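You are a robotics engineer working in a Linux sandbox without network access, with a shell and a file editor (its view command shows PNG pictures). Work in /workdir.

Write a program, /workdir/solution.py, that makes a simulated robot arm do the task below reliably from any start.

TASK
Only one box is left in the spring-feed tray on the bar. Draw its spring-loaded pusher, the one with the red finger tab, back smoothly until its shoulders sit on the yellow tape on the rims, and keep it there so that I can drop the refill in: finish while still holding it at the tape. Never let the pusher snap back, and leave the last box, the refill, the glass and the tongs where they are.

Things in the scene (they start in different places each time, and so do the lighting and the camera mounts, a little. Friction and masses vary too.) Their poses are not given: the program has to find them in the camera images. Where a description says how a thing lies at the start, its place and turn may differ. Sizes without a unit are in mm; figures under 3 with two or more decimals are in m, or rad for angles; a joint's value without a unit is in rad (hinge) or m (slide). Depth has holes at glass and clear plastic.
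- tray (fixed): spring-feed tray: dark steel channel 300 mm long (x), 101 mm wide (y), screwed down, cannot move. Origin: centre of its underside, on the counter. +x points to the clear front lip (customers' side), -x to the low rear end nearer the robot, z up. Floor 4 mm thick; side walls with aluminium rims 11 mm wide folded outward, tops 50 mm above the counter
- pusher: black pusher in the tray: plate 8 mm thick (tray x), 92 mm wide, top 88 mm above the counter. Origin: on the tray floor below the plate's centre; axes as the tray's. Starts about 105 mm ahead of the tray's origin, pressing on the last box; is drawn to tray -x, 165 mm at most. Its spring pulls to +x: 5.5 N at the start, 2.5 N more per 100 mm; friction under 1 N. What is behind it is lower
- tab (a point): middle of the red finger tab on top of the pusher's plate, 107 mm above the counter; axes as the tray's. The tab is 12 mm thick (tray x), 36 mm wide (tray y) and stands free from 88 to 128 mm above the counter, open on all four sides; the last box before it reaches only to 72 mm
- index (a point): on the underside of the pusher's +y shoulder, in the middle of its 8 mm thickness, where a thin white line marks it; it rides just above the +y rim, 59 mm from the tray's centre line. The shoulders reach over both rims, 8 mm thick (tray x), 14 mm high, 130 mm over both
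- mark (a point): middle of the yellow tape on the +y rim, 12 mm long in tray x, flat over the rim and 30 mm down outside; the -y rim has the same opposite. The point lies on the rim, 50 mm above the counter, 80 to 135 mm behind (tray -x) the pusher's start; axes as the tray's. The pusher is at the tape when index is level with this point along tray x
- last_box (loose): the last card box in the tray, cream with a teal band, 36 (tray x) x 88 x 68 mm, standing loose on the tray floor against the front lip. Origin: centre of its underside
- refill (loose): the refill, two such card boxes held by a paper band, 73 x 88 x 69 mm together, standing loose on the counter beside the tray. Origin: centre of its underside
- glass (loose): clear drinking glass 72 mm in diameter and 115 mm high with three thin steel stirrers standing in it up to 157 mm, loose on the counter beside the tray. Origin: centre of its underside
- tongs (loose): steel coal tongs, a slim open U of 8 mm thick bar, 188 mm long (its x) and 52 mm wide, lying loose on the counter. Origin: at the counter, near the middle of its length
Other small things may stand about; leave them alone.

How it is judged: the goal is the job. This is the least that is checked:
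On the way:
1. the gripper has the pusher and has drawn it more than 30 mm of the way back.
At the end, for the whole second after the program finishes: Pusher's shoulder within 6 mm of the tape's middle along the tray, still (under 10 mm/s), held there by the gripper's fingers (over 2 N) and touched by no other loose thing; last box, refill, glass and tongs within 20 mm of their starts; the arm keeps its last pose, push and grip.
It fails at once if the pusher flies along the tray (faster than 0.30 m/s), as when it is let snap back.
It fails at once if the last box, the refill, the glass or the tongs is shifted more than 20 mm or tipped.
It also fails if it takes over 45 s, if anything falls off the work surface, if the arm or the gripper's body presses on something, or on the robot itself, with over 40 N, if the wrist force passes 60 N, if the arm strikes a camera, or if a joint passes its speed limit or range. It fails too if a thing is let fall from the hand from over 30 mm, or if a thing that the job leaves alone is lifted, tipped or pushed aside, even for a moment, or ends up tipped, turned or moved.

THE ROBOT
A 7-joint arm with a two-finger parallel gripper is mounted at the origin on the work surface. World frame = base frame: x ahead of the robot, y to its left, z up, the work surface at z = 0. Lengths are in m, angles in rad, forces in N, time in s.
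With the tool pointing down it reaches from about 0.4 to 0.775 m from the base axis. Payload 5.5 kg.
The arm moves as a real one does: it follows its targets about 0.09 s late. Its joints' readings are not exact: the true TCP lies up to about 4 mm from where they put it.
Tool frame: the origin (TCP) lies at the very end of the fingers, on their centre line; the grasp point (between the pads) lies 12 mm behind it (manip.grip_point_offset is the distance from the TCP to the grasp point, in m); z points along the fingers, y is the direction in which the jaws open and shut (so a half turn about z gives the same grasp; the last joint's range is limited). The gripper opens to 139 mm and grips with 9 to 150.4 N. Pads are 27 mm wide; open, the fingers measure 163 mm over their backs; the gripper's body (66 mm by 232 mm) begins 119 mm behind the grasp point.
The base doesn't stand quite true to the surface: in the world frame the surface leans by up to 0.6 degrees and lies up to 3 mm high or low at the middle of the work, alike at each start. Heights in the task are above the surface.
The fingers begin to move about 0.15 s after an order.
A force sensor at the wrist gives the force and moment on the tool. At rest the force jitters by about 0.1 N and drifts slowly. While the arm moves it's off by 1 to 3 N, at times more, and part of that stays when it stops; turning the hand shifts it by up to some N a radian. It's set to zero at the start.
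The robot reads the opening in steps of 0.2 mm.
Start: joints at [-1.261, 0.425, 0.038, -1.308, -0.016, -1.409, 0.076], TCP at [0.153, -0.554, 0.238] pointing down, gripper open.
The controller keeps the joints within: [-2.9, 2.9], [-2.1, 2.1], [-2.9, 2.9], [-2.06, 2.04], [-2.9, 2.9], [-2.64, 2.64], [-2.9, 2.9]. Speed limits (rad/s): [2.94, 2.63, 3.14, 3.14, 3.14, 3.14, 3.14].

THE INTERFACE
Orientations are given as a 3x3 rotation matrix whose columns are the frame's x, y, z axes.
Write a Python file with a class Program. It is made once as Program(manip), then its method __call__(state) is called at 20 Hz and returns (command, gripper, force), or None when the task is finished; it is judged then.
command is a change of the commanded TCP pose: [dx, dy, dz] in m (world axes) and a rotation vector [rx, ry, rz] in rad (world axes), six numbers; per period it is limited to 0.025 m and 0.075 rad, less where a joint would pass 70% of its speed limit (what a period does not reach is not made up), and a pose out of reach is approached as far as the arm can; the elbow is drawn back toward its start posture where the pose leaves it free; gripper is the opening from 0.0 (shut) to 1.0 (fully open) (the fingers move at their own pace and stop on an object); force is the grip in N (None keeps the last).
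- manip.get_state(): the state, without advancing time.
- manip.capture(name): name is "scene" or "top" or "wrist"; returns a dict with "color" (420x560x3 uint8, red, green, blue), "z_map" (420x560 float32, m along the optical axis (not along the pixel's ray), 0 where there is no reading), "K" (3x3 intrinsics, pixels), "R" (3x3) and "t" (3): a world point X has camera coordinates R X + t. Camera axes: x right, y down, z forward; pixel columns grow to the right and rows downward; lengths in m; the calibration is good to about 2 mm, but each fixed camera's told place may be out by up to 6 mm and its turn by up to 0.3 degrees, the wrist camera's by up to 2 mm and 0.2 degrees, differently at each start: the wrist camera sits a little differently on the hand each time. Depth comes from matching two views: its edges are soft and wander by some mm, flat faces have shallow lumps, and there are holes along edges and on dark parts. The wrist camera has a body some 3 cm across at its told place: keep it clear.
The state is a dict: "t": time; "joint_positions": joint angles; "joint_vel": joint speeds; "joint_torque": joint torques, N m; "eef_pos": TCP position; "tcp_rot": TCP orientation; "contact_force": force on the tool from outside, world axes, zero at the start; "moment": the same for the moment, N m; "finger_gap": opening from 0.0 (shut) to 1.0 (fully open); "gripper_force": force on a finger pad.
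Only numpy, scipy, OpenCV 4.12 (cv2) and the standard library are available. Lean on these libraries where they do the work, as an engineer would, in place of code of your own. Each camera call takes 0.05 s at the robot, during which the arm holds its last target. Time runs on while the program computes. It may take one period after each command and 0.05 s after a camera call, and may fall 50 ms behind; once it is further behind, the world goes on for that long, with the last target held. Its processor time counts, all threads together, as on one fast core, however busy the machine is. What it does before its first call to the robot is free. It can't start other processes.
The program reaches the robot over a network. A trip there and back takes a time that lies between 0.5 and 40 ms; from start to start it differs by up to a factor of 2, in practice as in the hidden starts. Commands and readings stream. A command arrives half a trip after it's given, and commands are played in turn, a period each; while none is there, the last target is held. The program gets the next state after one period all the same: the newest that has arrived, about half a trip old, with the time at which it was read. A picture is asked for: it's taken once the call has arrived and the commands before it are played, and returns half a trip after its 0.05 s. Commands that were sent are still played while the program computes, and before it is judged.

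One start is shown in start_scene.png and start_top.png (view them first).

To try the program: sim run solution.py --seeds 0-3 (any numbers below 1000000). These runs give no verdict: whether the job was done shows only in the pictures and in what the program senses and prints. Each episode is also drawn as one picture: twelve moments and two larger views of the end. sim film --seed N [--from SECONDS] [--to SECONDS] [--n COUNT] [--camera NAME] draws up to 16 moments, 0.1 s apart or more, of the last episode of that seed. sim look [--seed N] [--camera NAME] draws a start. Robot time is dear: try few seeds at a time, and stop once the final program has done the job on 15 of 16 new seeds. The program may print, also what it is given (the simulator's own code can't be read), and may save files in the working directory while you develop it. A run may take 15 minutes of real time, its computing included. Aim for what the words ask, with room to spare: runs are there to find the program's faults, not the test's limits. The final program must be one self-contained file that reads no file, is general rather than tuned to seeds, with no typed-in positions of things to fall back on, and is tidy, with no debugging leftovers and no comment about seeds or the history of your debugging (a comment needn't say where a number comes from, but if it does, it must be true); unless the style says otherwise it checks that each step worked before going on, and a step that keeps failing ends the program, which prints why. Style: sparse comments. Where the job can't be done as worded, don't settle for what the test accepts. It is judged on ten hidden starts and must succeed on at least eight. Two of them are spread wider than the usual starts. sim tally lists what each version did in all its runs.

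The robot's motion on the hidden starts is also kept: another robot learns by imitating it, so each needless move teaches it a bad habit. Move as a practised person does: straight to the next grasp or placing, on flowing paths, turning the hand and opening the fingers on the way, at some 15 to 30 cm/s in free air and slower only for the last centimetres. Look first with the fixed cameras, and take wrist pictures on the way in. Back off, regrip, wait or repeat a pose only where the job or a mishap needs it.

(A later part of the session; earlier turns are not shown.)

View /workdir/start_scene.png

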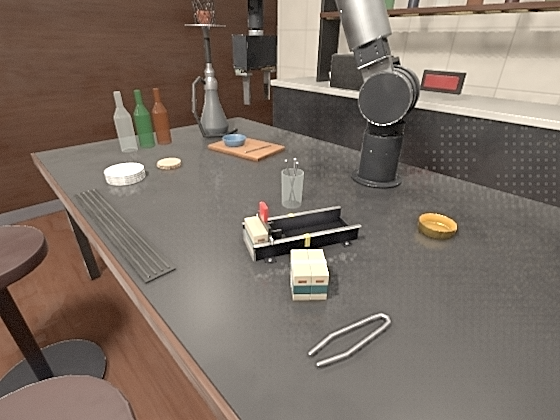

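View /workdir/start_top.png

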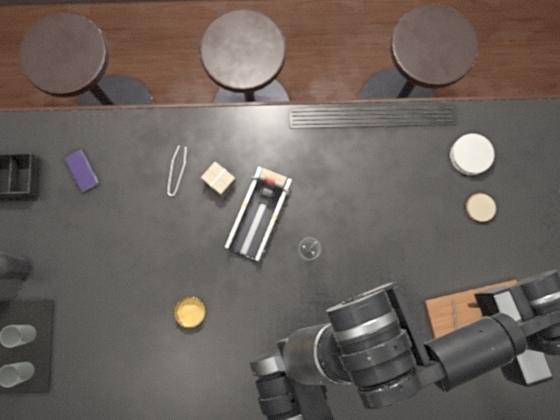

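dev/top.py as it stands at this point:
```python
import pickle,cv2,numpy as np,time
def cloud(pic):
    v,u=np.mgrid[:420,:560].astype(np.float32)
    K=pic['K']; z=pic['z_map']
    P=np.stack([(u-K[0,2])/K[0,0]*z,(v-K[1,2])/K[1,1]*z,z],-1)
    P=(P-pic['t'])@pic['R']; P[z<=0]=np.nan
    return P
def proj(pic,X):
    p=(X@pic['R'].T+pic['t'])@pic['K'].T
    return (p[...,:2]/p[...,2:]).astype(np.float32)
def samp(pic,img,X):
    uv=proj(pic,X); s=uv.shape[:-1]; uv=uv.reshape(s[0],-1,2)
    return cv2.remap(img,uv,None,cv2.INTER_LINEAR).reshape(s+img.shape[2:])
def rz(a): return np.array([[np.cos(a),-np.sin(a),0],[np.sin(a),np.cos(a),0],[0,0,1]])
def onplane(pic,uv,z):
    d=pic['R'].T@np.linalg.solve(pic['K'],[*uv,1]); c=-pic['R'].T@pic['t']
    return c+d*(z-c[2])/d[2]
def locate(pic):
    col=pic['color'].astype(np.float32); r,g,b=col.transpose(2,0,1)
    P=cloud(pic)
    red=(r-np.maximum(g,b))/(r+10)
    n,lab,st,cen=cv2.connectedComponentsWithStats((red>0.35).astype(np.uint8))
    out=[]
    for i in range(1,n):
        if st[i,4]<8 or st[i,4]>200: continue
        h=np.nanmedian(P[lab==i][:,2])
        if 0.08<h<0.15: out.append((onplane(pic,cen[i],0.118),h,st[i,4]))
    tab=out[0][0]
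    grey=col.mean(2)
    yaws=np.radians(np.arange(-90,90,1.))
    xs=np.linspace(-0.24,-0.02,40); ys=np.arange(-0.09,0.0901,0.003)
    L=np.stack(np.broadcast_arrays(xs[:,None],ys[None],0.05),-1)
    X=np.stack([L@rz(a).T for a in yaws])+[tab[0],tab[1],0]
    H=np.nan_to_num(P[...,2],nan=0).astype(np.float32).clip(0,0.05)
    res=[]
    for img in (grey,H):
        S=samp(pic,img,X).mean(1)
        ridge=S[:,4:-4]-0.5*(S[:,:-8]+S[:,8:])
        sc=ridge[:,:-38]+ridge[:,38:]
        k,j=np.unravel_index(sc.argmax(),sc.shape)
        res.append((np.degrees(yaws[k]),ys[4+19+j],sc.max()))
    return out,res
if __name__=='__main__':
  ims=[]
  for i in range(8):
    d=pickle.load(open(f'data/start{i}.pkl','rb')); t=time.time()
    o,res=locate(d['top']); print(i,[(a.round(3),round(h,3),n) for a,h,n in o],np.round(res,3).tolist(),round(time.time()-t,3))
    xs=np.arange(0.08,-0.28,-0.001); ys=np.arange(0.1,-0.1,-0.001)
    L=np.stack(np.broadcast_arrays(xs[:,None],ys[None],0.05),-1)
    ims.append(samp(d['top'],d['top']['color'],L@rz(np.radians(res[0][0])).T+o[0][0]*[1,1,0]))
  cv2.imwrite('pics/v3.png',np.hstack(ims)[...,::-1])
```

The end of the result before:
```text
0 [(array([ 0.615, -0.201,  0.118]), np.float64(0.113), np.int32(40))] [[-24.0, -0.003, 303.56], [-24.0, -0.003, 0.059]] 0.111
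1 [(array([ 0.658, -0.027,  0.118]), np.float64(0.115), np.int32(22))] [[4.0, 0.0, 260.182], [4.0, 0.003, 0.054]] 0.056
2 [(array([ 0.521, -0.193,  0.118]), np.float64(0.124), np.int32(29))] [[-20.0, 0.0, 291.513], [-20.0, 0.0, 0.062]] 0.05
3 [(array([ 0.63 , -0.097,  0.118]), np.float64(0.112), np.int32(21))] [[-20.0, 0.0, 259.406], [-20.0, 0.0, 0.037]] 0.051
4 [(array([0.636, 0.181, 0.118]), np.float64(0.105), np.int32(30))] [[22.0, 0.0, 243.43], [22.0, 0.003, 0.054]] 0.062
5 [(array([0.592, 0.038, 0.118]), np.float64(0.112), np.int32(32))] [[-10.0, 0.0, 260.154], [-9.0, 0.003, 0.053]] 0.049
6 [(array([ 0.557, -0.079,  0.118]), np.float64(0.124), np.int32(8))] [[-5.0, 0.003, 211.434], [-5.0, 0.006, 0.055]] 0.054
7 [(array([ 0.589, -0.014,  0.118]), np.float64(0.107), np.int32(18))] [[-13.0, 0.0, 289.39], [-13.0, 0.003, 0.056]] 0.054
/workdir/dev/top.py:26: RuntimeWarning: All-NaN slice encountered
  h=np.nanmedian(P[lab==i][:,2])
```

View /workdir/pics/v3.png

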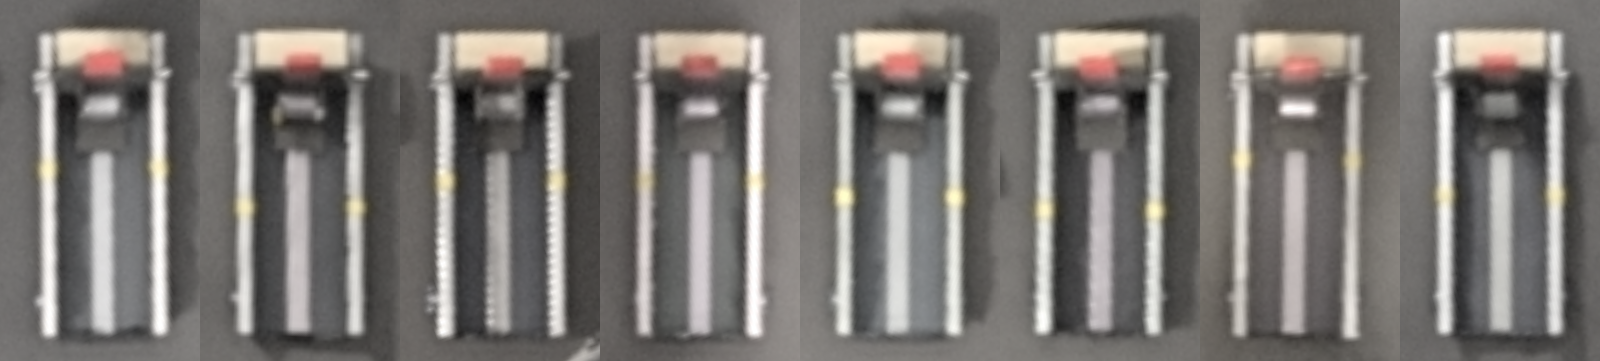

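```bash
cd /workdir; python3 - <<'E'
src=open('dev/top.py').read().split("if __name__")[0]
src+='''
from scipy.spatial.transform import Rotation as Rot
import os
def mj(s): s=min(max(s,0),1); return s**3*(10-15*s+6*s*s)
class Program:
    def __init__(s,m): s.m=m; s.g=None; s.log=[]; s.pics=[]; s.open=1; s.f=9; s.tag=''
    def __call__(s,st):
        s.st=st
        if s.g is None: s.p=st['eef_pos'].copy(); s.R=st['tcp_rot'].copy(); s.g=s.run()
        s.log.append((s.tag,s.p.copy(),st))
        c=next(s.g,None)
        if c is None: pickle.dump((s.log,s.pics),open('/workdir/data/ex.pkl','wb'))
        return c
    def to(s,p,R=None):
        R=s.R if R is None else R
        c=np.r_[p-s.p,Rot.from_matrix(R@s.R.T).as_rotvec()]; s.p=p.copy(); s.R=R
        return c,s.open,s.f
    def pic(s,n='wrist'):
        c=s.m.capture(n); s.pics.append((s.tag,c,s.m.get_state())); return c
    def line(s,p,n):
        p0=s.p.copy()
        for i in range(1,n+1): yield s.to(p0+(p-p0)*mj(i/n))
    def run(s):
        o,res=locate(s.pic('top')); tab=o[0][0]; yaw=np.radians(res[0][0]); T=rz(yaw); ax=T[:,0]
        print(tab,res)
        R1=T@np.diag([1,-1,-1.]); R0=s.R; w=Rot.from_matrix(R1@R0.T).as_rotvec()
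        p0=s.p.copy(); p3=np.r_[tab[:2],0.19]-0.02*ax; p2=np.r_[tab[:2],0.25]-0.09*ax; p1=p0+[0.25,0.12,0]
        s.open=0.55; s.tag='go'
        for i in range(1,71):
            u=mj(i/70)
            yield s.to((1-u)**3*p0+3*u*(1-u)**2*p1+3*u*u*(1-u)*p2+u**3*p3,Rot.from_rotvec(w*min(1,u*1.15)).as_matrix()@R0)
            if i in (44,50,56): s.pic()
        for i in range(6): yield s.to(s.p)
        c=s.pic(); r,g,b=c['color'].astype(np.float32).transpose(2,0,1); P=cloud(c)
        m=((r-np.maximum(g,b))/(r+10)>0.3)&(P[...,2]>0.1)&(np.linalg.norm(P[...,:2]-tab[:2],axis=-1)<0.05)
        top=np.percentile(P[m][:,2],80); q=P[m&(P[...,2]>top-0.006)].mean(0); print('tab',q,top)
        s.tag='down'
        yield from s.line(np.r_[q[:2],top-0.029],24)
        for i in range(4): yield s.to(s.p)
        s.pic(); s.tag='close'; s.open=0
        for i in range(20): yield s.to(s.p)
        s.pic(); s.tag='firm'; s.f=40
        for i in range(8): yield s.to(s.p)
        s.tag='lat'
        sg=np.sign(s.st['contact_force']@T[:,1])
        yield from s.line(s.p+T[:,1]*0.001*sg,5)
        for i in range(6): yield s.to(s.p)
        s.tag='draw'
        for k in range(5):
            yield from s.line(s.p-ax*(0.05 if k==0 else 0.015),14)
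            for i in range(3): yield s.to(s.p)
            s.pic()
        s.pic('scene'); s.tag='hold'
        for i in range(20): yield s.to(s.p)
        s.pic()
'''
open('dev/ex.py','w').write(src)
E
sim run dev/ex.py --seeds 0-0; cat > dev/v4.py <<'E'
import pickle,cv2,numpy as np
np.set_printoptions(suppress=True,precision=2,linewidth=160)
log,pics=pickle.load(open('data/ex.pkl','rb'))
im=[p[1]['color'] for p in pics[1:]]
im+= [im[0]*0]*(-len(im)%4)
cv2.imwrite('pics/v4.png',np.vstack([np.hstack(im[i:i+4]) for i in range(0,len(im),4)])[...,::-1])
R=log[-1][2]['tcp_rot']
for tag,p,st in log: print(tag,round(st['t'],3),(st['eef_pos']-p)@R*1000,st['contact_force']@R,st['moment']@R,round(st['finger_gap']*139,1),round(st['gripper_force'],1),round(np.abs(st['joint_vel']).max(),2))
E
python3 dev/v4.py; ls pics
```

View /workdir/pics/v4.png

```text
seed 0: ran (14.64 s, 0.09 s of it while the program computed)
  peaks (forces smoothed over 0.04 s; joint_speed as a share of its limit): {'wrist_N': 28.05, 'joint_speed': 0.18}
  printed:
    [ 0.61501838 -0.20147294  0.118     ] [(np.float64(-24.000000000000004), np.float64(-0.0029999999999999194), np.float32(303.80835)), (np.float64(-23.0), np.float64(8.326672684688674e-17), np.float32(0.05399917))]
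    tab [ 0.61880108 -0.20210516  0.12777125] 0.12892738573079704
seed 0 drawn, picture: /workdir/pics/film_9_0.png
1 run
 0.0 [0. 0. 0.] [0. 0. 0.] [-0.  0.  0.] 139.1 0.0 0.01
go 0.2 [-0.02  0.    0.02] [-0.13  0.08  0.15] [-0.    0.01  0.  ] 139.1 0.0 0.0
go 0.25 [-0.12  0.15  0.  ] [-0.03  0.14  0.01] [-0.01 -0.01  0.01] 139.1 0.0 0.0
go 0.3 [-0.38  0.48  0.  ] [-0.07  0.01  0.06] [ 0.    0.   -0.01] 139.1 0.0 0.0
go 0.35 [-0.89  1.08 -0.01] [-0.32 -0.17 -0.03] [-0.02 -0.03  0.  ] 134.2 0.0 0.0
go 0.4 [-1.54  1.94 -0.12] [-0.55  0.31 -0.05] [-0.03 -0.04 -0.  ] 123.0 0.0 0.02
go 0.45 [-2.3   2.85 -0.25] [-0.21  0.46 -0.39] [-0.07 -0.04  0.  ] 109.5 0.0 0.04
go 0.5 [-3.1   3.65 -0.3 ] [-0.54  0.54 -0.13] [-0.05 -0.05 -0.01] 95.4 0.0 0.05
go 0.55 [-3.98  4.47 -0.27] [-0.85  0.37  0.78] [-0.05 -0.06  0.01] 83.4 0.0 0.07
go 0.6 [-4.62  5.45 -0.22] [-1.08  0.95  0.14] [-0.07 -0.04  0.01] 78.9 0.0 0.1
go 0.65 [-5.3   6.52 -0.2 ] [-1.22 -0.12 -0.1 ] [-0.05 -0.05  0.01] 77.4 0.0 0.12
go 0.7 [-5.98  7.6  -0.15] [-1.34  1.06 -0.07] [-0.07 -0.05  0.01] 76.8 0.0 0.15
go 0.75 [-6.72  8.75 -0.13] [-1.61  2.08 -0.71] [-0.08 -0.05 -0.01] 76.6 0.0 0.17
go 0.8 [-7.44  9.99 -0.15] [-1.27  0.74  0.66] [-0.08 -0.04  0.  ] 76.4 0.0 0.19
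go 0.85 [-8.19 11.26 -0.13] [ 0.05  1.75 -0.18] [-0.07 -0.05  0.  ] 76.4 0.0 0.23
go 0.9 [-8.87 12.57 -0.13] [-0.97  1.79  0.43] [-0.09 -0.06 -0.01] 76.4 0.0 0.25
go 0.95 [-9.51 13.94 -0.16] [-0.77  1.98  0.91] [-0.07 -0.04  0.01] 76.4 0.0 0.28
go 1.0 [-10.13  15.29  -0.15] [-0.39  0.46  0.97] [-0.09 -0.06 -0.01] 76.4 0.0 0.3
go 1.05 [-10.62  16.66  -0.15] [-0.67  0.56 -0.41] [-0.08 -0.05 -0.01] 76.4 0.0 0.33
go 1.1 [-11.1   18.05  -0.17] [-0.36  0.81  0.44] [-0.08 -0.05  0.  ] 76.4 0.0 0.36
go 1.15 [-11.52  19.44  -0.17] [0.18 0.34 0.03] [-0.09 -0.03 -0.  ] 76.4 0.0 0.38
go 1.2 [-11.85  20.81  -0.2 ] [ 0.13 -0.88  0.59] [-0.07 -0.02  0.  ] 76.4 0.0 0.41
go 1.25 [-12.06  22.12  -0.24] [-0.93  0.77  0.02] [-0.08 -0.03  0.01] 76.4 0.0 0.43
go 1.3 [-12.18  23.34  -0.29] [-1.91  1.78  0.42] [-0.08 -0.02  0.  ] 76.4 0.0 0.45
go 1.35 [-12.22  24.48  -0.35] [-1.74 -0.38  2.28] [-0.07 -0.02 -0.  ] 76.4 0.0 0.47
go 1.4 [-12.18  25.52  -0.42] [-1.14 -1.18  0.81] [-0.07 -0.03 -0.  ] 76.4 0.0 0.49
go 1.45 [-12.05  26.43  -0.53] [0.29 2.29 0.18] [-0.06 -0.01  0.  ] 76.4 0.0 0.51
go 1.5 [-11.84  27.2   -0.65] [-0.26 -1.    0.2 ] [-0.05 -0.    0.  ] 76.4 0.0 0.52
go 1.55 [-11.58  27.84  -0.79] [-1.04 -0.47 -0.51] [-0.04 -0.   -0.  ] 76.4 0.0 0.53
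go 1.6 [-11.25  28.3   -0.96] [-0.72 -0.88 -0.8 ] [-0.02 -0.01  0.01] 76.4 0.0 0.54
go 1.65 [-10.9   28.58  -1.14] [-0.4 -0.7 -1.8] [-0.03  0.   -0.01] 76.4 0.0 0.54
go 1.7 [-10.53  28.71  -1.34] [-0.28  0.05  0.24] [-0.01  0.01  0.01] 76.4 0.0 0.54
go 1.75 [-10.12  28.65  -1.58] [-0.96 -0.87  0.31] [-0.01  0.   -0.01] 76.4 0.0 0.54
go 1.8 [-9.7  28.38 -1.79] [-1.84 -0.3   0.51] [-0.01  0.01 -0.  ] 76.4 0.0 0.53
go 1.85 [-9.28 27.91 -2.03] [0.92 0.06 0.75] [0.01 0.01 0.  ] 76.4 0.0 0.53
go 1.9 [-8.86 27.29 -2.54] [ 0.78 -0.03 -0.22] [0.02 0.03 0.01] 76.4 0.0 0.52
go 1.95 [-8.75 26.46 -3.07] [ 1.71 -0.79  0.66] [ 0.05 -0.02 -0.01] 76.4 0.0 0.5
go 2.0 [-8.77 25.44 -3.44] [-0.17 -0.07 -0.56] [ 0.06 -0.04 -0.  ] 76.4 0.0 0.49
go 2.05 [-8.53 24.29 -3.81] [ 1.25 -1.51 -0.66] [ 0.04 -0.01 -0.  ] 76.4 0.0 0.47
go 2.1 [-8.23 23.1  -4.11] [-0.76 -0.28 -1.55] [ 0.05 -0.   -0.01] 76.4 0.0 0.45
go 2.15 [-7.93 21.71 -4.33] [-1.7  -0.87  0.55] [ 0.06 -0.02  0.  ] 76.4 0.0 0.42
go 2.2 [-7.69 20.21 -4.49] [-1.64  0.97 -0.36] [ 0.08 -0.01 -0.  ] 76.4 0.0 0.4
go 2.25 [-7.49 18.7  -4.64] [ 0.32 -0.65 -1.42] [ 0.08 -0.02  0.  ] 76.4 0.0 0.38
go 2.3 [-7.3  17.1  -4.79] [-1.06 -1.71 -1.31] [ 0.09 -0.02 -0.  ] 76.4 0.0 0.35
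go 2.35 [-7.13 15.47 -4.94] [-0.49 -0.72  0.54] [ 0.09 -0.01 -0.  ] 76.4 0.0 0.32
go 2.467 [-4.26  4.84 -2.35] [-0.64 -3.18  1.13] [ 0.37 -0.01 -0.  ] 76.4 0.0 0.09
go 2.517 [-6.16 10.59 -3.41] [-2.31  2.75  0.84] [-0.21 -0.17  0.01] 76.4 0.0 0.12
go 2.567 [-6.31 13.72 -5.  ] [-1.02  2.95 -1.23] [-0.26 -0.08  0.01] 76.4 0.0 0.18
go 2.617 [-5.83 13.34 -5.83] [-0.82  1.48 -0.57] [-0.08 -0.04 -0.01] 76.4 0.0 0.2
go 2.667 [-5.31 11.14 -5.69] [-0.45 -0.18 -0.18] [ 0.06 -0.   -0.  ] 76.4 0.0 0.2
go 2.717 [-5.1   8.88 -4.95] [-0.64 -2.31  1.3 ] [ 0.12 -0.01 -0.01] 76.4 0.0 0.2
go 2.825 [-3.37  2.85 -0.87] [-0.64 -1.74  1.37] [ 0.2   0.03 -0.01] 76.4 0.0 0.1
go 2.875 [-5.01  4.76 -1.69] [-1.37  1.87  0.94] [-0.12 -0.13 -0.01] 76.4 0.0 0.09
go 2.925 [-4.89  5.3  -3.32] [-0.16  0.85 -0.21] [-0.08 -0.07 -0.01] 76.4 0.0 0.14
go 2.975 [-4.04  4.54 -4.48] [-0.21  0.43 -0.91] [ 0.01 -0.   -0.  ] 76.4 0.0 0.15
go 3.025 [-3.51  3.49 -4.61] [-0.22  0.95 -1.71] [0.04 0.   0.01] 76.4 0.0 0.15
go 3.075 [-3.31  2.48 -4.07] [-0.75 -0.78 -0.6 ] [ 0.05  0.   -0.  ] 76.4 0.0 0.16
go 3.183 [-2.16  0.65 -0.66] [-0.38  0.25  1.46] [ 0.06  0.01 -0.02] 76.4 0.0 0.07
go 3.233 [-3.24  1.08 -1.11] [-1.16  0.61  1.02] [-0.   -0.11 -0.01] 76.4 0.0 0.07
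go 3.283 [-2.98  1.34 -2.16] [-0.68  0.65 -0.13] [-0.02 -0.04 -0.01] 76.4 0.0 0.09
go 3.333 [-2.23  1.35 -2.86] [-0.25  0.63 -0.11] [-0.01 -0.    0.01] 76.4 0.0 0.09
go 3.383 [-1.66  1.29 -2.87] [-0.61  0.56  0.13] [ 0.01 -0.   -0.01] 76.4 0.0 0.09
go 3.433 [-1.31  1.29 -2.38] [-0.71  0.29 -0.48] [ 0.   -0.02 -0.  ] 76.4 0.0 0.09
go 3.483 [-1.09  1.21 -1.73] [-0.82 -0.01  0.29] [ 0.01 -0.   -0.01] 76.4 0.0 0.08
go 3.533 [-0.93  1.04 -1.13] [-0.36  0.02  0.86] [ 0.01 -0.03 -0.02] 76.4 0.0 0.07
go 3.583 [-0.76  0.85 -0.69] [-0.61  0.48  0.33] [ 0.   -0.01 -0.  ] 76.4 0.0 0.07
go 3.633 [-0.51  0.75 -0.46] [-0.88  0.69  0.97] [-0.02 -0.01 -0.02] 76.4 0.0 0.07
go 3.683 [-0.3   0.65 -0.36] [-0.63  0.41  0.21] [ 0.   -0.02 -0.01] 76.4 0.0 0.07
go 3.733 [-0.09  0.64 -0.37] [-0.66  0.41  0.22] [ 0.   -0.01 -0.  ] 76.4 0.0 0.07
go 3.783 [ 0.07  0.57 -0.41] [-0.61  0.66  0.09] [-0.   -0.02 -0.02] 76.4 0.0 0.07
go 3.833 [ 0.18  0.51 -0.47] [-0.64  0.56 -0.03] [-0.01 -0.03 -0.02] 76.4 0.0 0.06
go 3.883 [ 0.23  0.47 -0.5 ] [-0.65  0.5   0.07] [-0.01 -0.03 -0.  ] 76.4 0.0 0.06
go 3.933 [ 0.25  0.42 -0.56] [-0.89  0.47  0.4 ] [-0.01 -0.03 -0.01] 76.4 0.0 0.07
go 3.983 [ 0.28  0.4  -0.55] [-0.8   0.47 -0.03] [ 0.01 -0.04 -0.01] 76.4 0.0 0.06
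go 4.033 [ 0.31  0.38 -0.54] [-0.99  0.42 -0.12] [-0.01 -0.03 -0.  ] 76.4 0.0 0.06
go 4.083 [ 0.32  0.34 -0.5 ] [-0.8   0.55  0.09] [ 0.   -0.01 -0.01] 76.4 0.0 0.06
go 4.133 [ 0.3   0.31 -0.42] [-0.57  0.72 -0.06] [-0.01 -0.03 -0.01] 76.4 0.0 0.06
down 4.242 [ 0.3   0.31 -0.32] [-0.72  0.54 -0.17] [-0.01 -0.03  0.  ] 76.4 0.0 0.02
down 4.292 [ 0.17  0.21 -0.67] [-0.85  0.26  0.19] [ 0.02 -0.03 -0.01] 76.4 0.0 0.03
down 4.342 [-0.14  0.27 -1.58] [-0.79  0.41 -0.09] [ 0.01 -0.04  0.  ] 76.4 0.0 0.05
down 4.392 [-0.46  0.41 -2.94] [-1.32  0.4  -0.35] [-0.03 -0.07 -0.  ] 76.4 0.0 0.06
down 4.442 [-0.56  0.49 -4.61] [-1.05  0.55 -0.5 ] [-0.01 -0.07 -0.  ] 76.4 0.0 0.06
down 4.492 [-0.4   0.47 -6.55] [-0.96 -0.06 -0.74] [-0.02 -0.05  0.  ] 76.4 0.0 0.1
down 4.542 [-0.41  0.38 -8.32] [-0.52 -0.41 -0.73] [ 0.02 -0.02 -0.  ] 76.4 0.0 0.13
down 4.592 [-0.81  0.34 -9.67] [-0.37  0.24 -0.2 ] [-0.   -0.05  0.  ] 76.4 0.0 0.16
down 4.642 [ -1.34   0.36 -10.65] [-0.09 -0.07 -0.57] [-0.02 -0.05 -0.  ] 76.4 0.0 0.19
down 4.692 [ -1.87   0.38 -11.33] [-0.95  1.74 -1.05] [-0.   -0.05  0.  ] 76.4 0.0 0.22
down 4.742 [ -2.26   0.37 -11.75] [-0.25  1.07 -0.89] [-0.   -0.05 -0.  ] 76.4 0.0 0.24
down 4.792 [ -2.59   0.39 -11.84] [-0.88  0.86  0.12] [-0.02 -0.04 -0.  ] 76.4 0.0 0.25
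down 4.842 [ -2.82   0.37 -11.69] [-0.69  0.86 -0.06] [-0.   -0.03 -0.01] 76.4 0.0 0.25
down 4.892 [ -2.93   0.33 -11.26] [-0.24  0.68 -0.51] [-0.01 -0.03 -0.  ] 76.4 0.0 0.25
down 4.942 [ -2.98   0.24 -10.53] [ 0.21 -0.09 -0.71] [ 0.   -0.03 -0.01] 76.4 0.0 0.24
down 4.992 [-2.91  0.17 -9.56] [ 0.58 -0.04  0.13] [ 0.   -0.01 -0.  ] 76.4 0.0 0.23
down 5.042 [-2.74  0.1  -8.37] [-0.49  1.    1.11] [ 0.01 -0.   -0.01] 76.4 0.0 0.21
down 5.092 [-2.48  0.07 -7.02] [-1.06  0.48  1.66] [ 0.   -0.01 -0.01] 76.4 0.0 0.18
down 5.142 [-2.14  0.13 -5.58] [-1.66  1.61  2.57] [ 0.    0.01 -0.  ] 76.4 0.0 0.15
down 5.192 [-1.74  0.21 -4.15] [-0.36  1.64  1.06] [-0.    0.01 -0.01] 76.4 0.0 0.13
down 5.242 [-1.28  0.36 -2.77] [0.11 0.95 0.52] [ 0.01  0.   -0.  ] 76.4 0.0 0.1
down 5.292 [-0.78  0.56 -1.62] [-0.06  0.62  0.95] [ 0.01  0.01 -0.01] 76.4 0.0 0.07
down 5.342 [-0.39  0.76 -0.72] [-0.39  0.46  0.54] [-0.01  0.   -0.  ] 76.4 0.0 0.04
down 5.392 [-0.28  0.69 -0.14] [-0.81  0.21  0.54] [ 0.01 -0.   -0.02] 76.4 0.0 0.04
down 5.442 [-0.35  0.68  0.01] [-0.83  0.4  -0.06] [ 0.01 -0.   -0.01] 76.4 0.0 0.03
down 5.492 [-0.47  0.61 -0.06] [-0.78  0.5  -0.07] [-0.02 -0.05 -0.02] 76.4 0.0 0.03
down 5.542 [-0.36  0.56 -0.3 ] [-0.7   0.44 -0.02] [-0.02 -0.04  0.  ] 76.4 0.0 0.03
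down 5.592 [-0.13  0.49 -0.58] [-1.13  0.39 -0.12] [ 0.   -0.03  0.  ] 76.4 0.0 0.03
close 5.7 [ 0.22  0.43 -0.85] [-0.79  0.47 -0.18] [-0.01 -0.02  0.01] 76.4 0.0 0.01
close 5.75 [ 0.25  0.35 -0.75] [-0.55  0.45 -0.04] [ 0.01 -0.02 -0.02] 76.4 0.0 0.02
close 5.8 [ 0.23  0.27 -0.63] [-0.66  0.3  -0.01] [ 0.01 -0.03 -0.01] 76.4 0.0 0.03
close 5.85 [ 0.24  0.33 -0.5 ] [-0.63  0.46  0.14] [-0.   -0.02 -0.01] 71.8 0.0 0.03
close 5.9 [ 0.26  0.43 -0.4 ] [-0.6   0.57 -0.05] [-0.01 -0.03  0.  ] 60.5 0.0 0.03
close 5.95 [ 0.27  0.38 -0.32] [-0.46  0.39  0.02] [-0.   -0.02  0.  ] 47.0 0.0 0.03
close 6.0 [ 0.28 -0.26 -0.26] [ 1.3  -6.1  -3.43] [ 0.6  -0.04 -0.08] 36.0 8.7 0.04
close 6.05 [ 0.27 -0.27 -0.24] [-3.02 -2.6  -1.81] [ 0.67 -0.64 -0.01] 36.2 9.3 0.03
close 6.1 [ 0.28 -0.28 -0.27] [-2.44 -2.26 -2.01] [ 0.5 -0.5  0. ] 36.2 9.0 0.03
close 6.15 [ 0.28 -0.29 -0.27] [-2.42 -2.22 -1.83] [ 0.55 -0.54  0.  ] 36.2 9.0 0.03
close 6.2 [ 0.3  -0.29 -0.27] [-3.36 -2.56 -2.94] [ 0.62 -0.77 -0.  ] 36.2 9.0 0.03
close 6.25 [ 0.29 -0.32 -0.23] [-4.14 -2.73 -3.61] [ 0.68 -0.97 -0.02] 36.2 9.0 0.03
close 6.3 [ 0.29 -0.29 -0.27] [-4.13 -3.   -3.62] [ 0.78 -0.94 -0.01] 36.2 9.0 0.03
close 6.35 [ 0.3  -0.26 -0.28] [-3.85 -3.44 -3.25] [ 0.86 -0.93 -0.01] 36.2 9.0 0.03
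close 6.4 [ 0.29 -0.26 -0.26] [-3.81 -3.59 -3.26] [ 0.95 -0.88 -0.03] 36.2 9.0 0.02
close 6.45 [ 0.29 -0.31 -0.26] [-3.84 -3.96 -3.48] [ 1.02 -0.89 -0.01] 36.2 9.0 0.02
close 6.5 [ 0.31 -0.29 -0.27] [-3.81 -4.09 -3.63] [ 1.03 -0.9  -0.03] 36.2 9.0 0.03
close 6.55 [ 0.31 -0.26 -0.26] [-3.8  -3.91 -3.55] [ 1.02 -0.89 -0.01] 36.2 9.0 0.02
close 6.6 [ 0.29 -0.27 -0.25] [-3.77 -3.89 -3.46] [ 1.02 -0.9  -0.01] 36.2 9.0 0.02
close 6.65 [ 0.3  -0.25 -0.25] [-3.84 -3.89 -3.34] [ 1.02 -0.89  0.  ] 36.2 9.0 0.02
firm 6.767 [ 0.31 -0.26 -0.27] [-3.91 -3.89 -3.95] [ 0.92 -0.92 -0.02] 36.0 40.1 0.01
firm 6.817 [ 0.3  -0.28 -0.27] [-3.63 -3.89 -2.81] [ 0.88 -0.86 -0.02] 36.0 40.0 0.01
firm 6.867 [ 0.27 -0.28 -0.25] [-3.55 -4.02 -2.66] [ 0.91 -0.79 -0.01] 36.0 40.0 0.02
firm 6.917 [ 0.3  -0.25 -0.26] [-4.22 -3.99 -3.64] [ 0.92 -0.98 -0.02] 36.0 40.0 0.02
firm 6.967 [ 0.31 -0.27 -0.26] [-3.98 -3.95 -3.23] [ 0.93 -0.89 -0.02] 36.0 40.0 0.02
firm 7.017 [ 0.28 -0.24 -0.24] [-3.91 -4.05 -3.46] [ 0.92 -0.88 -0.02] 36.0 40.0 0.02
firm 7.067 [ 0.27 -0.25 -0.22] [-3.84 -4.01 -3.48] [ 0.92 -0.89 -0.01] 36.0 40.0 0.02
firm 7.117 [ 0.29 -0.28 -0.25] [-3.82 -4.   -3.47] [ 0.94 -0.89 -0.02] 36.0 40.0 0.02
lat 7.167 [ 0.3  -0.18 -0.26] [-3.85 -4.05 -3.54] [ 0.93 -0.88 -0.03] 36.0 40.0 0.02
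lat 7.217 [ 0.27  0.05 -0.24] [-3.89 -3.79 -3.27] [ 0.88 -0.87 -0.03] 36.0 40.0 0.02
lat 7.267 [ 0.29  0.4  -0.24] [-3.92 -3.13 -2.66] [ 0.74 -0.83 -0.04] 36.0 40.0 0.02
lat 7.317 [ 0.28  0.66 -0.26] [-3.43 -2.3  -2.37] [ 0.58 -0.79 -0.07] 36.0 40.0 0.02
lat 7.367 [ 0.27  0.7  -0.24] [-3.34 -1.49 -2.28] [ 0.4  -0.73 -0.07] 36.0 40.0 0.02
lat 7.417 [ 0.29  0.72 -0.26] [-3.35 -0.89 -2.36] [ 0.33 -0.7  -0.09] 36.0 40.0 0.02
lat 7.467 [ 0.29  0.69 -0.26] [-3.03 -0.63 -2.45] [ 0.3  -0.67 -0.09] 36.0 40.0 0.01
lat 7.517 [ 0.28  0.67 -0.26] [-2.89 -0.65 -2.18] [ 0.28 -0.64 -0.1 ] 36.0 40.0 0.02
lat 7.567 [ 0.27  0.69 -0.24] [-2.75 -0.57 -1.89] [ 0.23 -0.61 -0.1 ] 36.0 40.0 0.02
lat 7.617 [ 0.28  0.69 -0.25] [-2.69 -0.48 -1.71] [ 0.19 -0.56 -0.12] 36.0 40.0 0.01
lat 7.667 [ 0.29  0.68 -0.25] [-2.51 -0.33 -1.28] [ 0.16 -0.52 -0.11] 36.0 40.0 0.01
draw 7.717 [ 0.44  0.68 -0.24] [-2.25 -0.26 -1.59] [ 0.1  -0.49 -0.12] 36.0 40.0 0.02
draw 7.767 [ 1.41  0.68 -0.23] [ 0.5  -0.23 -0.1 ] [ 0.1   0.29 -0.14] 36.0 40.0 0.02
draw 7.817 [ 3.7   0.68 -0.2 ] [ 3.   -0.6  -5.61] [ 0.14  0.93 -0.13] 36.0 40.0 0.03
draw 7.867 [ 7.41  0.67 -0.12] [  7.19  -1.7  -23.01] [ 0.52  1.79 -0.11] 36.0 40.0 0.1
draw 7.917 [11.09  0.71 -0.08] [  7.26  -2.85 -27.74] [ 0.56  1.86 -0.11] 36.0 40.0 0.21
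draw 7.967 [13.54  0.77 -0.08] [  7.57  -1.82 -27.75] [ 0.54  1.84 -0.14] 36.0 40.0 0.31
draw 8.017 [14.81  0.8  -0.09] [  7.32  -0.31 -21.94] [ 0.39  1.84 -0.13] 36.0 40.0 0.4
draw 8.067 [14.91  0.9  -0.16] [  6.01  -1.06 -14.81] [ 0.19  1.83 -0.14] 36.0 40.0 0.44
draw 8.117 [13.91  0.96 -0.19] [ 5.8   0.56 -7.06] [-0.06  1.82 -0.14] 36.0 40.0 0.45
draw 8.167 [11.97  1.05 -0.27] [5.02 2.19 1.4 ] [-0.29  1.79 -0.14] 36.0 40.0 0.42
draw 8.217 [ 9.36  1.1  -0.3 ] [4.74 2.38 8.76] [-0.53  1.78 -0.12] 36.0 40.0 0.36
draw 8.267 [ 6.43  1.16 -0.35] [ 5.65  3.17 14.89] [-0.7   1.77 -0.12] 36.0 40.0 0.27
draw 8.317 [ 3.69  1.2  -0.4 ] [ 5.15  4.27 17.57] [-0.81  1.78 -0.12] 36.0 40.0 0.17
draw 8.367 [ 1.66  1.24 -0.36] [ 5.36  4.76 17.38] [-0.83  1.81 -0.11] 36.0 40.0 0.08
draw 8.417 [ 0.98  1.24 -0.36] [ 5.65  3.69 12.31] [-0.72  1.85 -0.11] 36.0 40.0 0.02
draw 8.467 [ 0.99  1.23 -0.36] [ 5.75  3.37 10.72] [-0.64  1.76 -0.11] 36.0 40.0 0.01
draw 8.517 [ 0.97  1.26 -0.36] [ 6.15  3.13 12.12] [-0.6   1.85 -0.12] 36.0 40.0 0.01
draw 8.633 [ 1.01  1.26 -0.34] [6.75 2.33 6.68] [-0.4   1.94 -0.14] 36.0 40.0 0.0
draw 8.683 [ 1.3   1.26 -0.34] [6.62 2.47 7.49] [-0.43  1.94 -0.13] 36.0 40.0 0.01
draw 8.733 [ 1.96  1.26 -0.34] [6.68 2.49 8.7 ] [-0.51  1.9  -0.14] 36.0 40.0 0.02
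draw 8.783 [ 3.09  1.25 -0.33] [6.98 1.96 2.97] [-0.4   1.93 -0.15] 36.0 40.0 0.02
draw 8.833 [ 4.54  1.25 -0.24] [ 7.31  1.26 -9.33] [-0.12  2.   -0.15] 36.0 40.0 0.03
draw 8.883 [ 5.69  1.28 -0.23] [  7.51   1.42 -10.42] [-0.13  2.01 -0.13] 36.0 40.0 0.07
draw 8.933 [ 6.26  1.3  -0.24] [ 6.62  1.97 -9.9 ] [-0.18  1.99 -0.13] 36.0 40.0 0.1
draw 8.983 [ 6.28  1.34 -0.27] [ 7.19  2.36 -7.37] [-0.28  1.98 -0.14] 36.0 40.0 0.12
draw 9.033 [ 5.94  1.33 -0.28] [ 7.25  2.88 -4.95] [-0.37  1.97 -0.13] 36.0 40.0 0.13
draw 9.083 [ 5.32  1.36 -0.29] [ 6.47  3.38 -1.56] [-0.44  1.96 -0.14] 36.0 40.0 0.11
draw 9.133 [ 4.56  1.38 -0.32] [7.07 3.04 0.66] [-0.52  1.96 -0.13] 36.0 40.0 0.1
draw 9.183 [ 3.65  1.38 -0.31] [6.81 3.31 2.62] [-0.56  1.96 -0.13] 36.0 40.0 0.07
draw 9.233 [ 2.83  1.41 -0.34] [6.5  3.31 3.77] [-0.6   1.95 -0.14] 36.0 40.0 0.05
draw 9.283 [ 2.23  1.41 -0.32] [6.8  3.36 3.42] [-0.61  1.97 -0.13] 36.0 40.0 0.02
draw 9.333 [ 2.    1.4  -0.32] [6.91 3.13 2.14] [-0.57  1.97 -0.11] 36.0 40.0 0.01
draw 9.383 [ 1.98  1.43 -0.32] [7.25 3.07 3.54] [-0.58  2.02 -0.13] 36.0 40.0 0.01
draw 9.433 [ 1.91  1.4  -0.33] [7.17 3.22 4.81] [-0.61  2.   -0.13] 36.0 40.0 0.01
draw 9.542 [ 1.83  1.39 -0.34] [7.16 3.31 7.46] [-0.65  2.01 -0.14] 36.0 40.0 0.01
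draw 9.592 [ 2.12  1.41 -0.35] [7.3  3.4  7.94] [-0.67  2.01 -0.14] 36.0 40.0 0.01
draw 9.642 [ 2.69  1.43 -0.31] [7.58 3.15 4.54] [-0.57  2.02 -0.16] 36.0 40.0 0.02
draw 9.692 [ 3.81  1.41 -0.28] [ 7.6   2.1  -5.94] [-0.32  2.04 -0.15] 36.0 40.0 0.02
draw 9.742 [ 4.99  1.42 -0.25] [ 7.83  2.26 -8.69] [-0.3   2.08 -0.14] 36.0 40.0 0.04
draw 9.792 [ 5.84  1.43 -0.25] [ 7.56  2.09 -9.55] [-0.28  2.09 -0.13] 36.0 40.0 0.08
draw 9.842 [ 6.27  1.44 -0.25] [ 7.73  2.21 -8.37] [-0.34  2.08 -0.13] 36.0 40.0 0.1
draw 9.892 [ 6.31  1.48 -0.28] [ 6.99  3.01 -5.39] [-0.42  2.08 -0.15] 36.0 40.0 0.12
draw 9.942 [ 6.    1.5  -0.29] [ 7.02  2.65 -2.63] [-0.5   2.07 -0.14] 36.0 40.0 0.12
draw 9.992 [ 5.41  1.52 -0.31] [ 6.42  2.8  -0.04] [-0.59  2.07 -0.13] 36.0 40.0 0.12
draw 10.042 [ 4.63  1.52 -0.33] [6.84 3.16 1.97] [-0.66  2.05 -0.14] 36.0 40.0 0.09
draw 10.092 [ 3.75  1.57 -0.35] [7.29 3.72 3.32] [-0.72  2.04 -0.14] 36.0 40.0 0.08
draw 10.142 [ 2.91  1.57 -0.33] [7.01 3.57 4.63] [-0.75  2.06 -0.13] 36.0 40.0 0.05
draw 10.192 [ 2.31  1.56 -0.35] [6.96 3.65 4.03] [-0.77  2.07 -0.15] 36.0 40.0 0.02
draw 10.242 [ 2.1   1.57 -0.35] [7.16 3.99 2.72] [-0.73  2.07 -0.13] 36.0 40.0 0.02
draw 10.292 [ 2.07  1.57 -0.35] [7.68 4.17 4.05] [-0.73  2.11 -0.14] 36.0 40.0 0.01
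draw 10.342 [ 2.05  1.57 -0.36] [7.59 4.05 5.42] [-0.74  2.09 -0.15] 36.0 40.0 0.01
draw 10.45 [ 1.96  1.56 -0.37] [7.46 4.02 7.61] [-0.78  2.11 -0.15] 36.0 40.0 0.0
draw 10.5 [ 2.23  1.56 -0.36] [7.58 4.06 8.  ] [-0.8   2.12 -0.15] 36.0 40.0 0.01
draw 10.55 [ 2.79  1.56 -0.33] [7.62 3.62 3.84] [-0.69  2.11 -0.14] 36.0 40.0 0.01
draw 10.6 [ 3.91  1.59 -0.28] [ 8.15  2.85 -5.53] [-0.46  2.14 -0.15] 36.0 40.0 0.02
draw 10.65 [ 5.11  1.58 -0.28] [ 8.63  2.98 -8.26] [-0.44  2.19 -0.13] 36.0 40.0 0.05
draw 10.7 [ 5.92  1.6  -0.28] [ 8.93  2.9  -9.13] [-0.42  2.18 -0.14] 36.0 40.0 0.08
draw 10.75 [ 6.33  1.61 -0.27] [ 8.18  3.71 -7.67] [-0.49  2.17 -0.15] 36.0 40.0 0.1
draw 10.8 [ 6.39  1.61 -0.3 ] [ 7.7   4.41 -5.06] [-0.57  2.17 -0.13] 36.0 40.0 0.12
draw 10.85 [ 6.1   1.67 -0.33] [ 7.71  4.38 -1.98] [-0.64  2.17 -0.14] 36.0 40.0 0.12
draw 10.9 [ 5.48  1.69 -0.32] [8.31 4.22 0.26] [-0.74  2.17 -0.15] 36.0 40.0 0.11
draw 10.95 [ 4.7   1.7  -0.34] [8.19 4.56 2.5 ] [-0.83  2.17 -0.15] 36.0 39.9 0.09
draw 11.0 [ 3.8   1.74 -0.34] [7.75 4.69 4.45] [-0.87  2.15 -0.14] 36.0 39.9 0.07
draw 11.05 [ 3.02  1.73 -0.38] [7.91 4.53 4.99] [-0.93  2.15 -0.14] 36.0 39.9 0.05
draw 11.1 [ 2.37  1.76 -0.35] [7.61 5.32 5.11] [-0.92  2.16 -0.14] 36.0 39.9 0.02
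draw 11.15 [ 2.18  1.73 -0.36] [7.44 4.91 3.89] [-0.89  2.18 -0.14] 36.0 39.9 0.01
draw 11.2 [ 2.13  1.74 -0.35] [7.83 4.84 4.78] [-0.9   2.21 -0.13] 36.0 39.9 0.01
draw 11.25 [ 2.11  1.75 -0.37] [7.81 4.86 5.92] [-0.91  2.2  -0.13] 36.0 39.9 0.01
draw 11.358 [ 2.08  1.74 -0.36] [7.62 4.97 7.86] [-0.93  2.2  -0.15] 36.0 40.0 0.01
draw 11.408 [ 2.34  1.76 -0.37] [7.93 5.14 8.51] [-0.96  2.18 -0.16] 36.0 40.0 0.01
draw 11.458 [ 2.94  1.72 -0.35] [8.   4.54 3.92] [-0.84  2.21 -0.16] 36.0 40.0 0.01
draw 11.508 [ 4.03  1.74 -0.32] [ 8.22  3.78 -4.37] [-0.61  2.25 -0.15] 36.0 40.0 0.02
draw 11.558 [ 5.17  1.74 -0.3 ] [ 8.38  3.91 -7.21] [-0.58  2.27 -0.16] 36.0 39.9 0.05
draw 11.608 [ 6.    1.77 -0.29] [ 8.35  4.07 -7.8 ] [-0.58  2.28 -0.15] 36.0 39.9 0.08
draw 11.658 [ 6.41  1.77 -0.29] [ 8.8   4.27 -6.87] [-0.66  2.28 -0.16] 36.0 39.9 0.1
draw 11.708 [ 6.43  1.82 -0.31] [ 8.35  4.49 -4.47] [-0.71  2.28 -0.15] 36.0 39.9 0.11
draw 11.758 [ 6.14  1.82 -0.33] [ 8.51  4.91 -1.97] [-0.82  2.26 -0.15] 36.0 39.9 0.11
draw 11.808 [ 5.53  1.84 -0.33] [7.91 5.24 0.65] [-0.89  2.27 -0.17] 36.0 39.9 0.11
draw 11.858 [ 4.78  1.88 -0.37] [7.63 5.85 2.74] [-0.97  2.26 -0.14] 36.0 39.9 0.1
draw 11.908 [ 3.9   1.88 -0.37] [8.34 5.43 4.33] [-1.05  2.27 -0.15] 36.0 39.9 0.07
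draw 11.958 [ 3.07  1.93 -0.38] [8.39 5.57 5.98] [-1.09  2.26 -0.14] 36.0 39.9 0.05
draw 12.008 [ 2.46  1.9  -0.38] [8.   6.   6.05] [-1.09  2.26 -0.14] 36.0 39.9 0.02
draw 12.058 [ 2.23  1.9  -0.38] [8.06 5.51 4.49] [-1.07  2.27 -0.14] 36.0 39.9 0.01
draw 12.108 [ 2.23  1.92 -0.38] [8.41 5.66 5.34] [-1.06  2.3  -0.13] 36.0 39.9 0.01
draw 12.158 [ 2.2   1.91 -0.39] [8.21 5.46 6.62] [-1.06  2.3  -0.14] 36.0 39.9 0.01
hold 12.333 [ 2.12  1.93 -0.41] [8.3  5.5  8.19] [-1.1   2.3  -0.16] 36.0 39.9 0.0
hold 12.383 [ 2.07  1.93 -0.38] [8.12 5.41 8.62] [-1.11  2.3  -0.16] 36.0 39.9 0.01
hold 12.433 [ 2.06  1.92 -0.4 ] [8.04 5.51 9.43] [-1.11  2.29 -0.15] 36.0 39.9 0.01
hold 12.483 [ 2.01  1.91 -0.41] [ 8.16  5.54 10.54] [-1.12  2.3  -0.16] 36.0 39.9 0.01
hold 12.533 [ 1.96  1.91 -0.43] [ 8.13  5.51 11.91] [-1.16  2.31 -0.17] 36.0 40.0 0.01
hold 12.583 [ 1.9   1.91 -0.43] [ 8.25  5.76 13.36] [-1.2   2.31 -0.16] 36.0 39.9 0.01
hold 12.633 [ 1.84  1.9  -0.44] [ 8.07  5.87 14.32] [-1.23  2.3  -0.17] 36.0 39.9 0.01
hold 12.683 [ 1.8   1.92 -0.44] [ 8.22  6.03 15.79] [-1.26  2.3  -0.16] 36.0 39.9 0.01
hold 12.733 [ 1.74  1.9  -0.44] [ 8.05  6.14 16.79] [-1.28  2.29 -0.17] 36.0 40.0 0.01
hold 12.783 [ 1.71  1.91 -0.44] [ 8.07  6.15 17.86] [-1.31  2.3  -0.18] 36.0 40.0 0.0
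hold 12.833 [ 1.66  1.9  -0.44] [ 8.19  5.95 16.48] [-1.27  2.3  -0.18] 36.0 40.0 0.01
hold 12.883 [ 1.64  1.93 -0.43] [ 8.2   5.55 13.52] [-1.17  2.31 -0.19] 36.0 40.0 0.01
hold 12.933 [ 1.58  1.9  -0.41] [ 8.15  5.55 13.09] [-1.14  2.31 -0.16] 36.0 40.0 0.0
hold 12.983 [ 1.54  1.91 -0.42] [ 8.24  5.64 13.03] [-1.14  2.3  -0.17] 36.0 40.0 0.01
hold 13.033 [ 1.51  1.92 -0.41] [ 8.31  5.52 12.39] [-1.12  2.31 -0.17] 36.0 40.0 0.01
hold 13.083 [ 1.45  1.92 -0.4 ] [ 8.39  5.32 11.41] [-1.08  2.3  -0.16] 36.0 39.9 0.01
hold 13.133 [ 1.46  1.92 -0.43] [ 8.22  5.28 10.61] [-1.07  2.31 -0.16] 36.0 40.0 0.01
hold 13.183 [ 1.43  1.92 -0.42] [ 8.24  5.15 10.32] [-1.04  2.32 -0.16] 36.0 39.9 0.01
hold 13.233 [ 1.38  1.91 -0.41] [8.33 5.1  9.76] [-1.02  2.32 -0.16] 36.0 39.9 0.01
hold 13.283 [ 1.34  1.92 -0.4 ] [8.21 5.34 9.67] [-1.03  2.3  -0.16] 36.0 39.9 0.01
all_scene.png
all_top.png
film_9_0.png
v2.png
v3.png
v4.png
```

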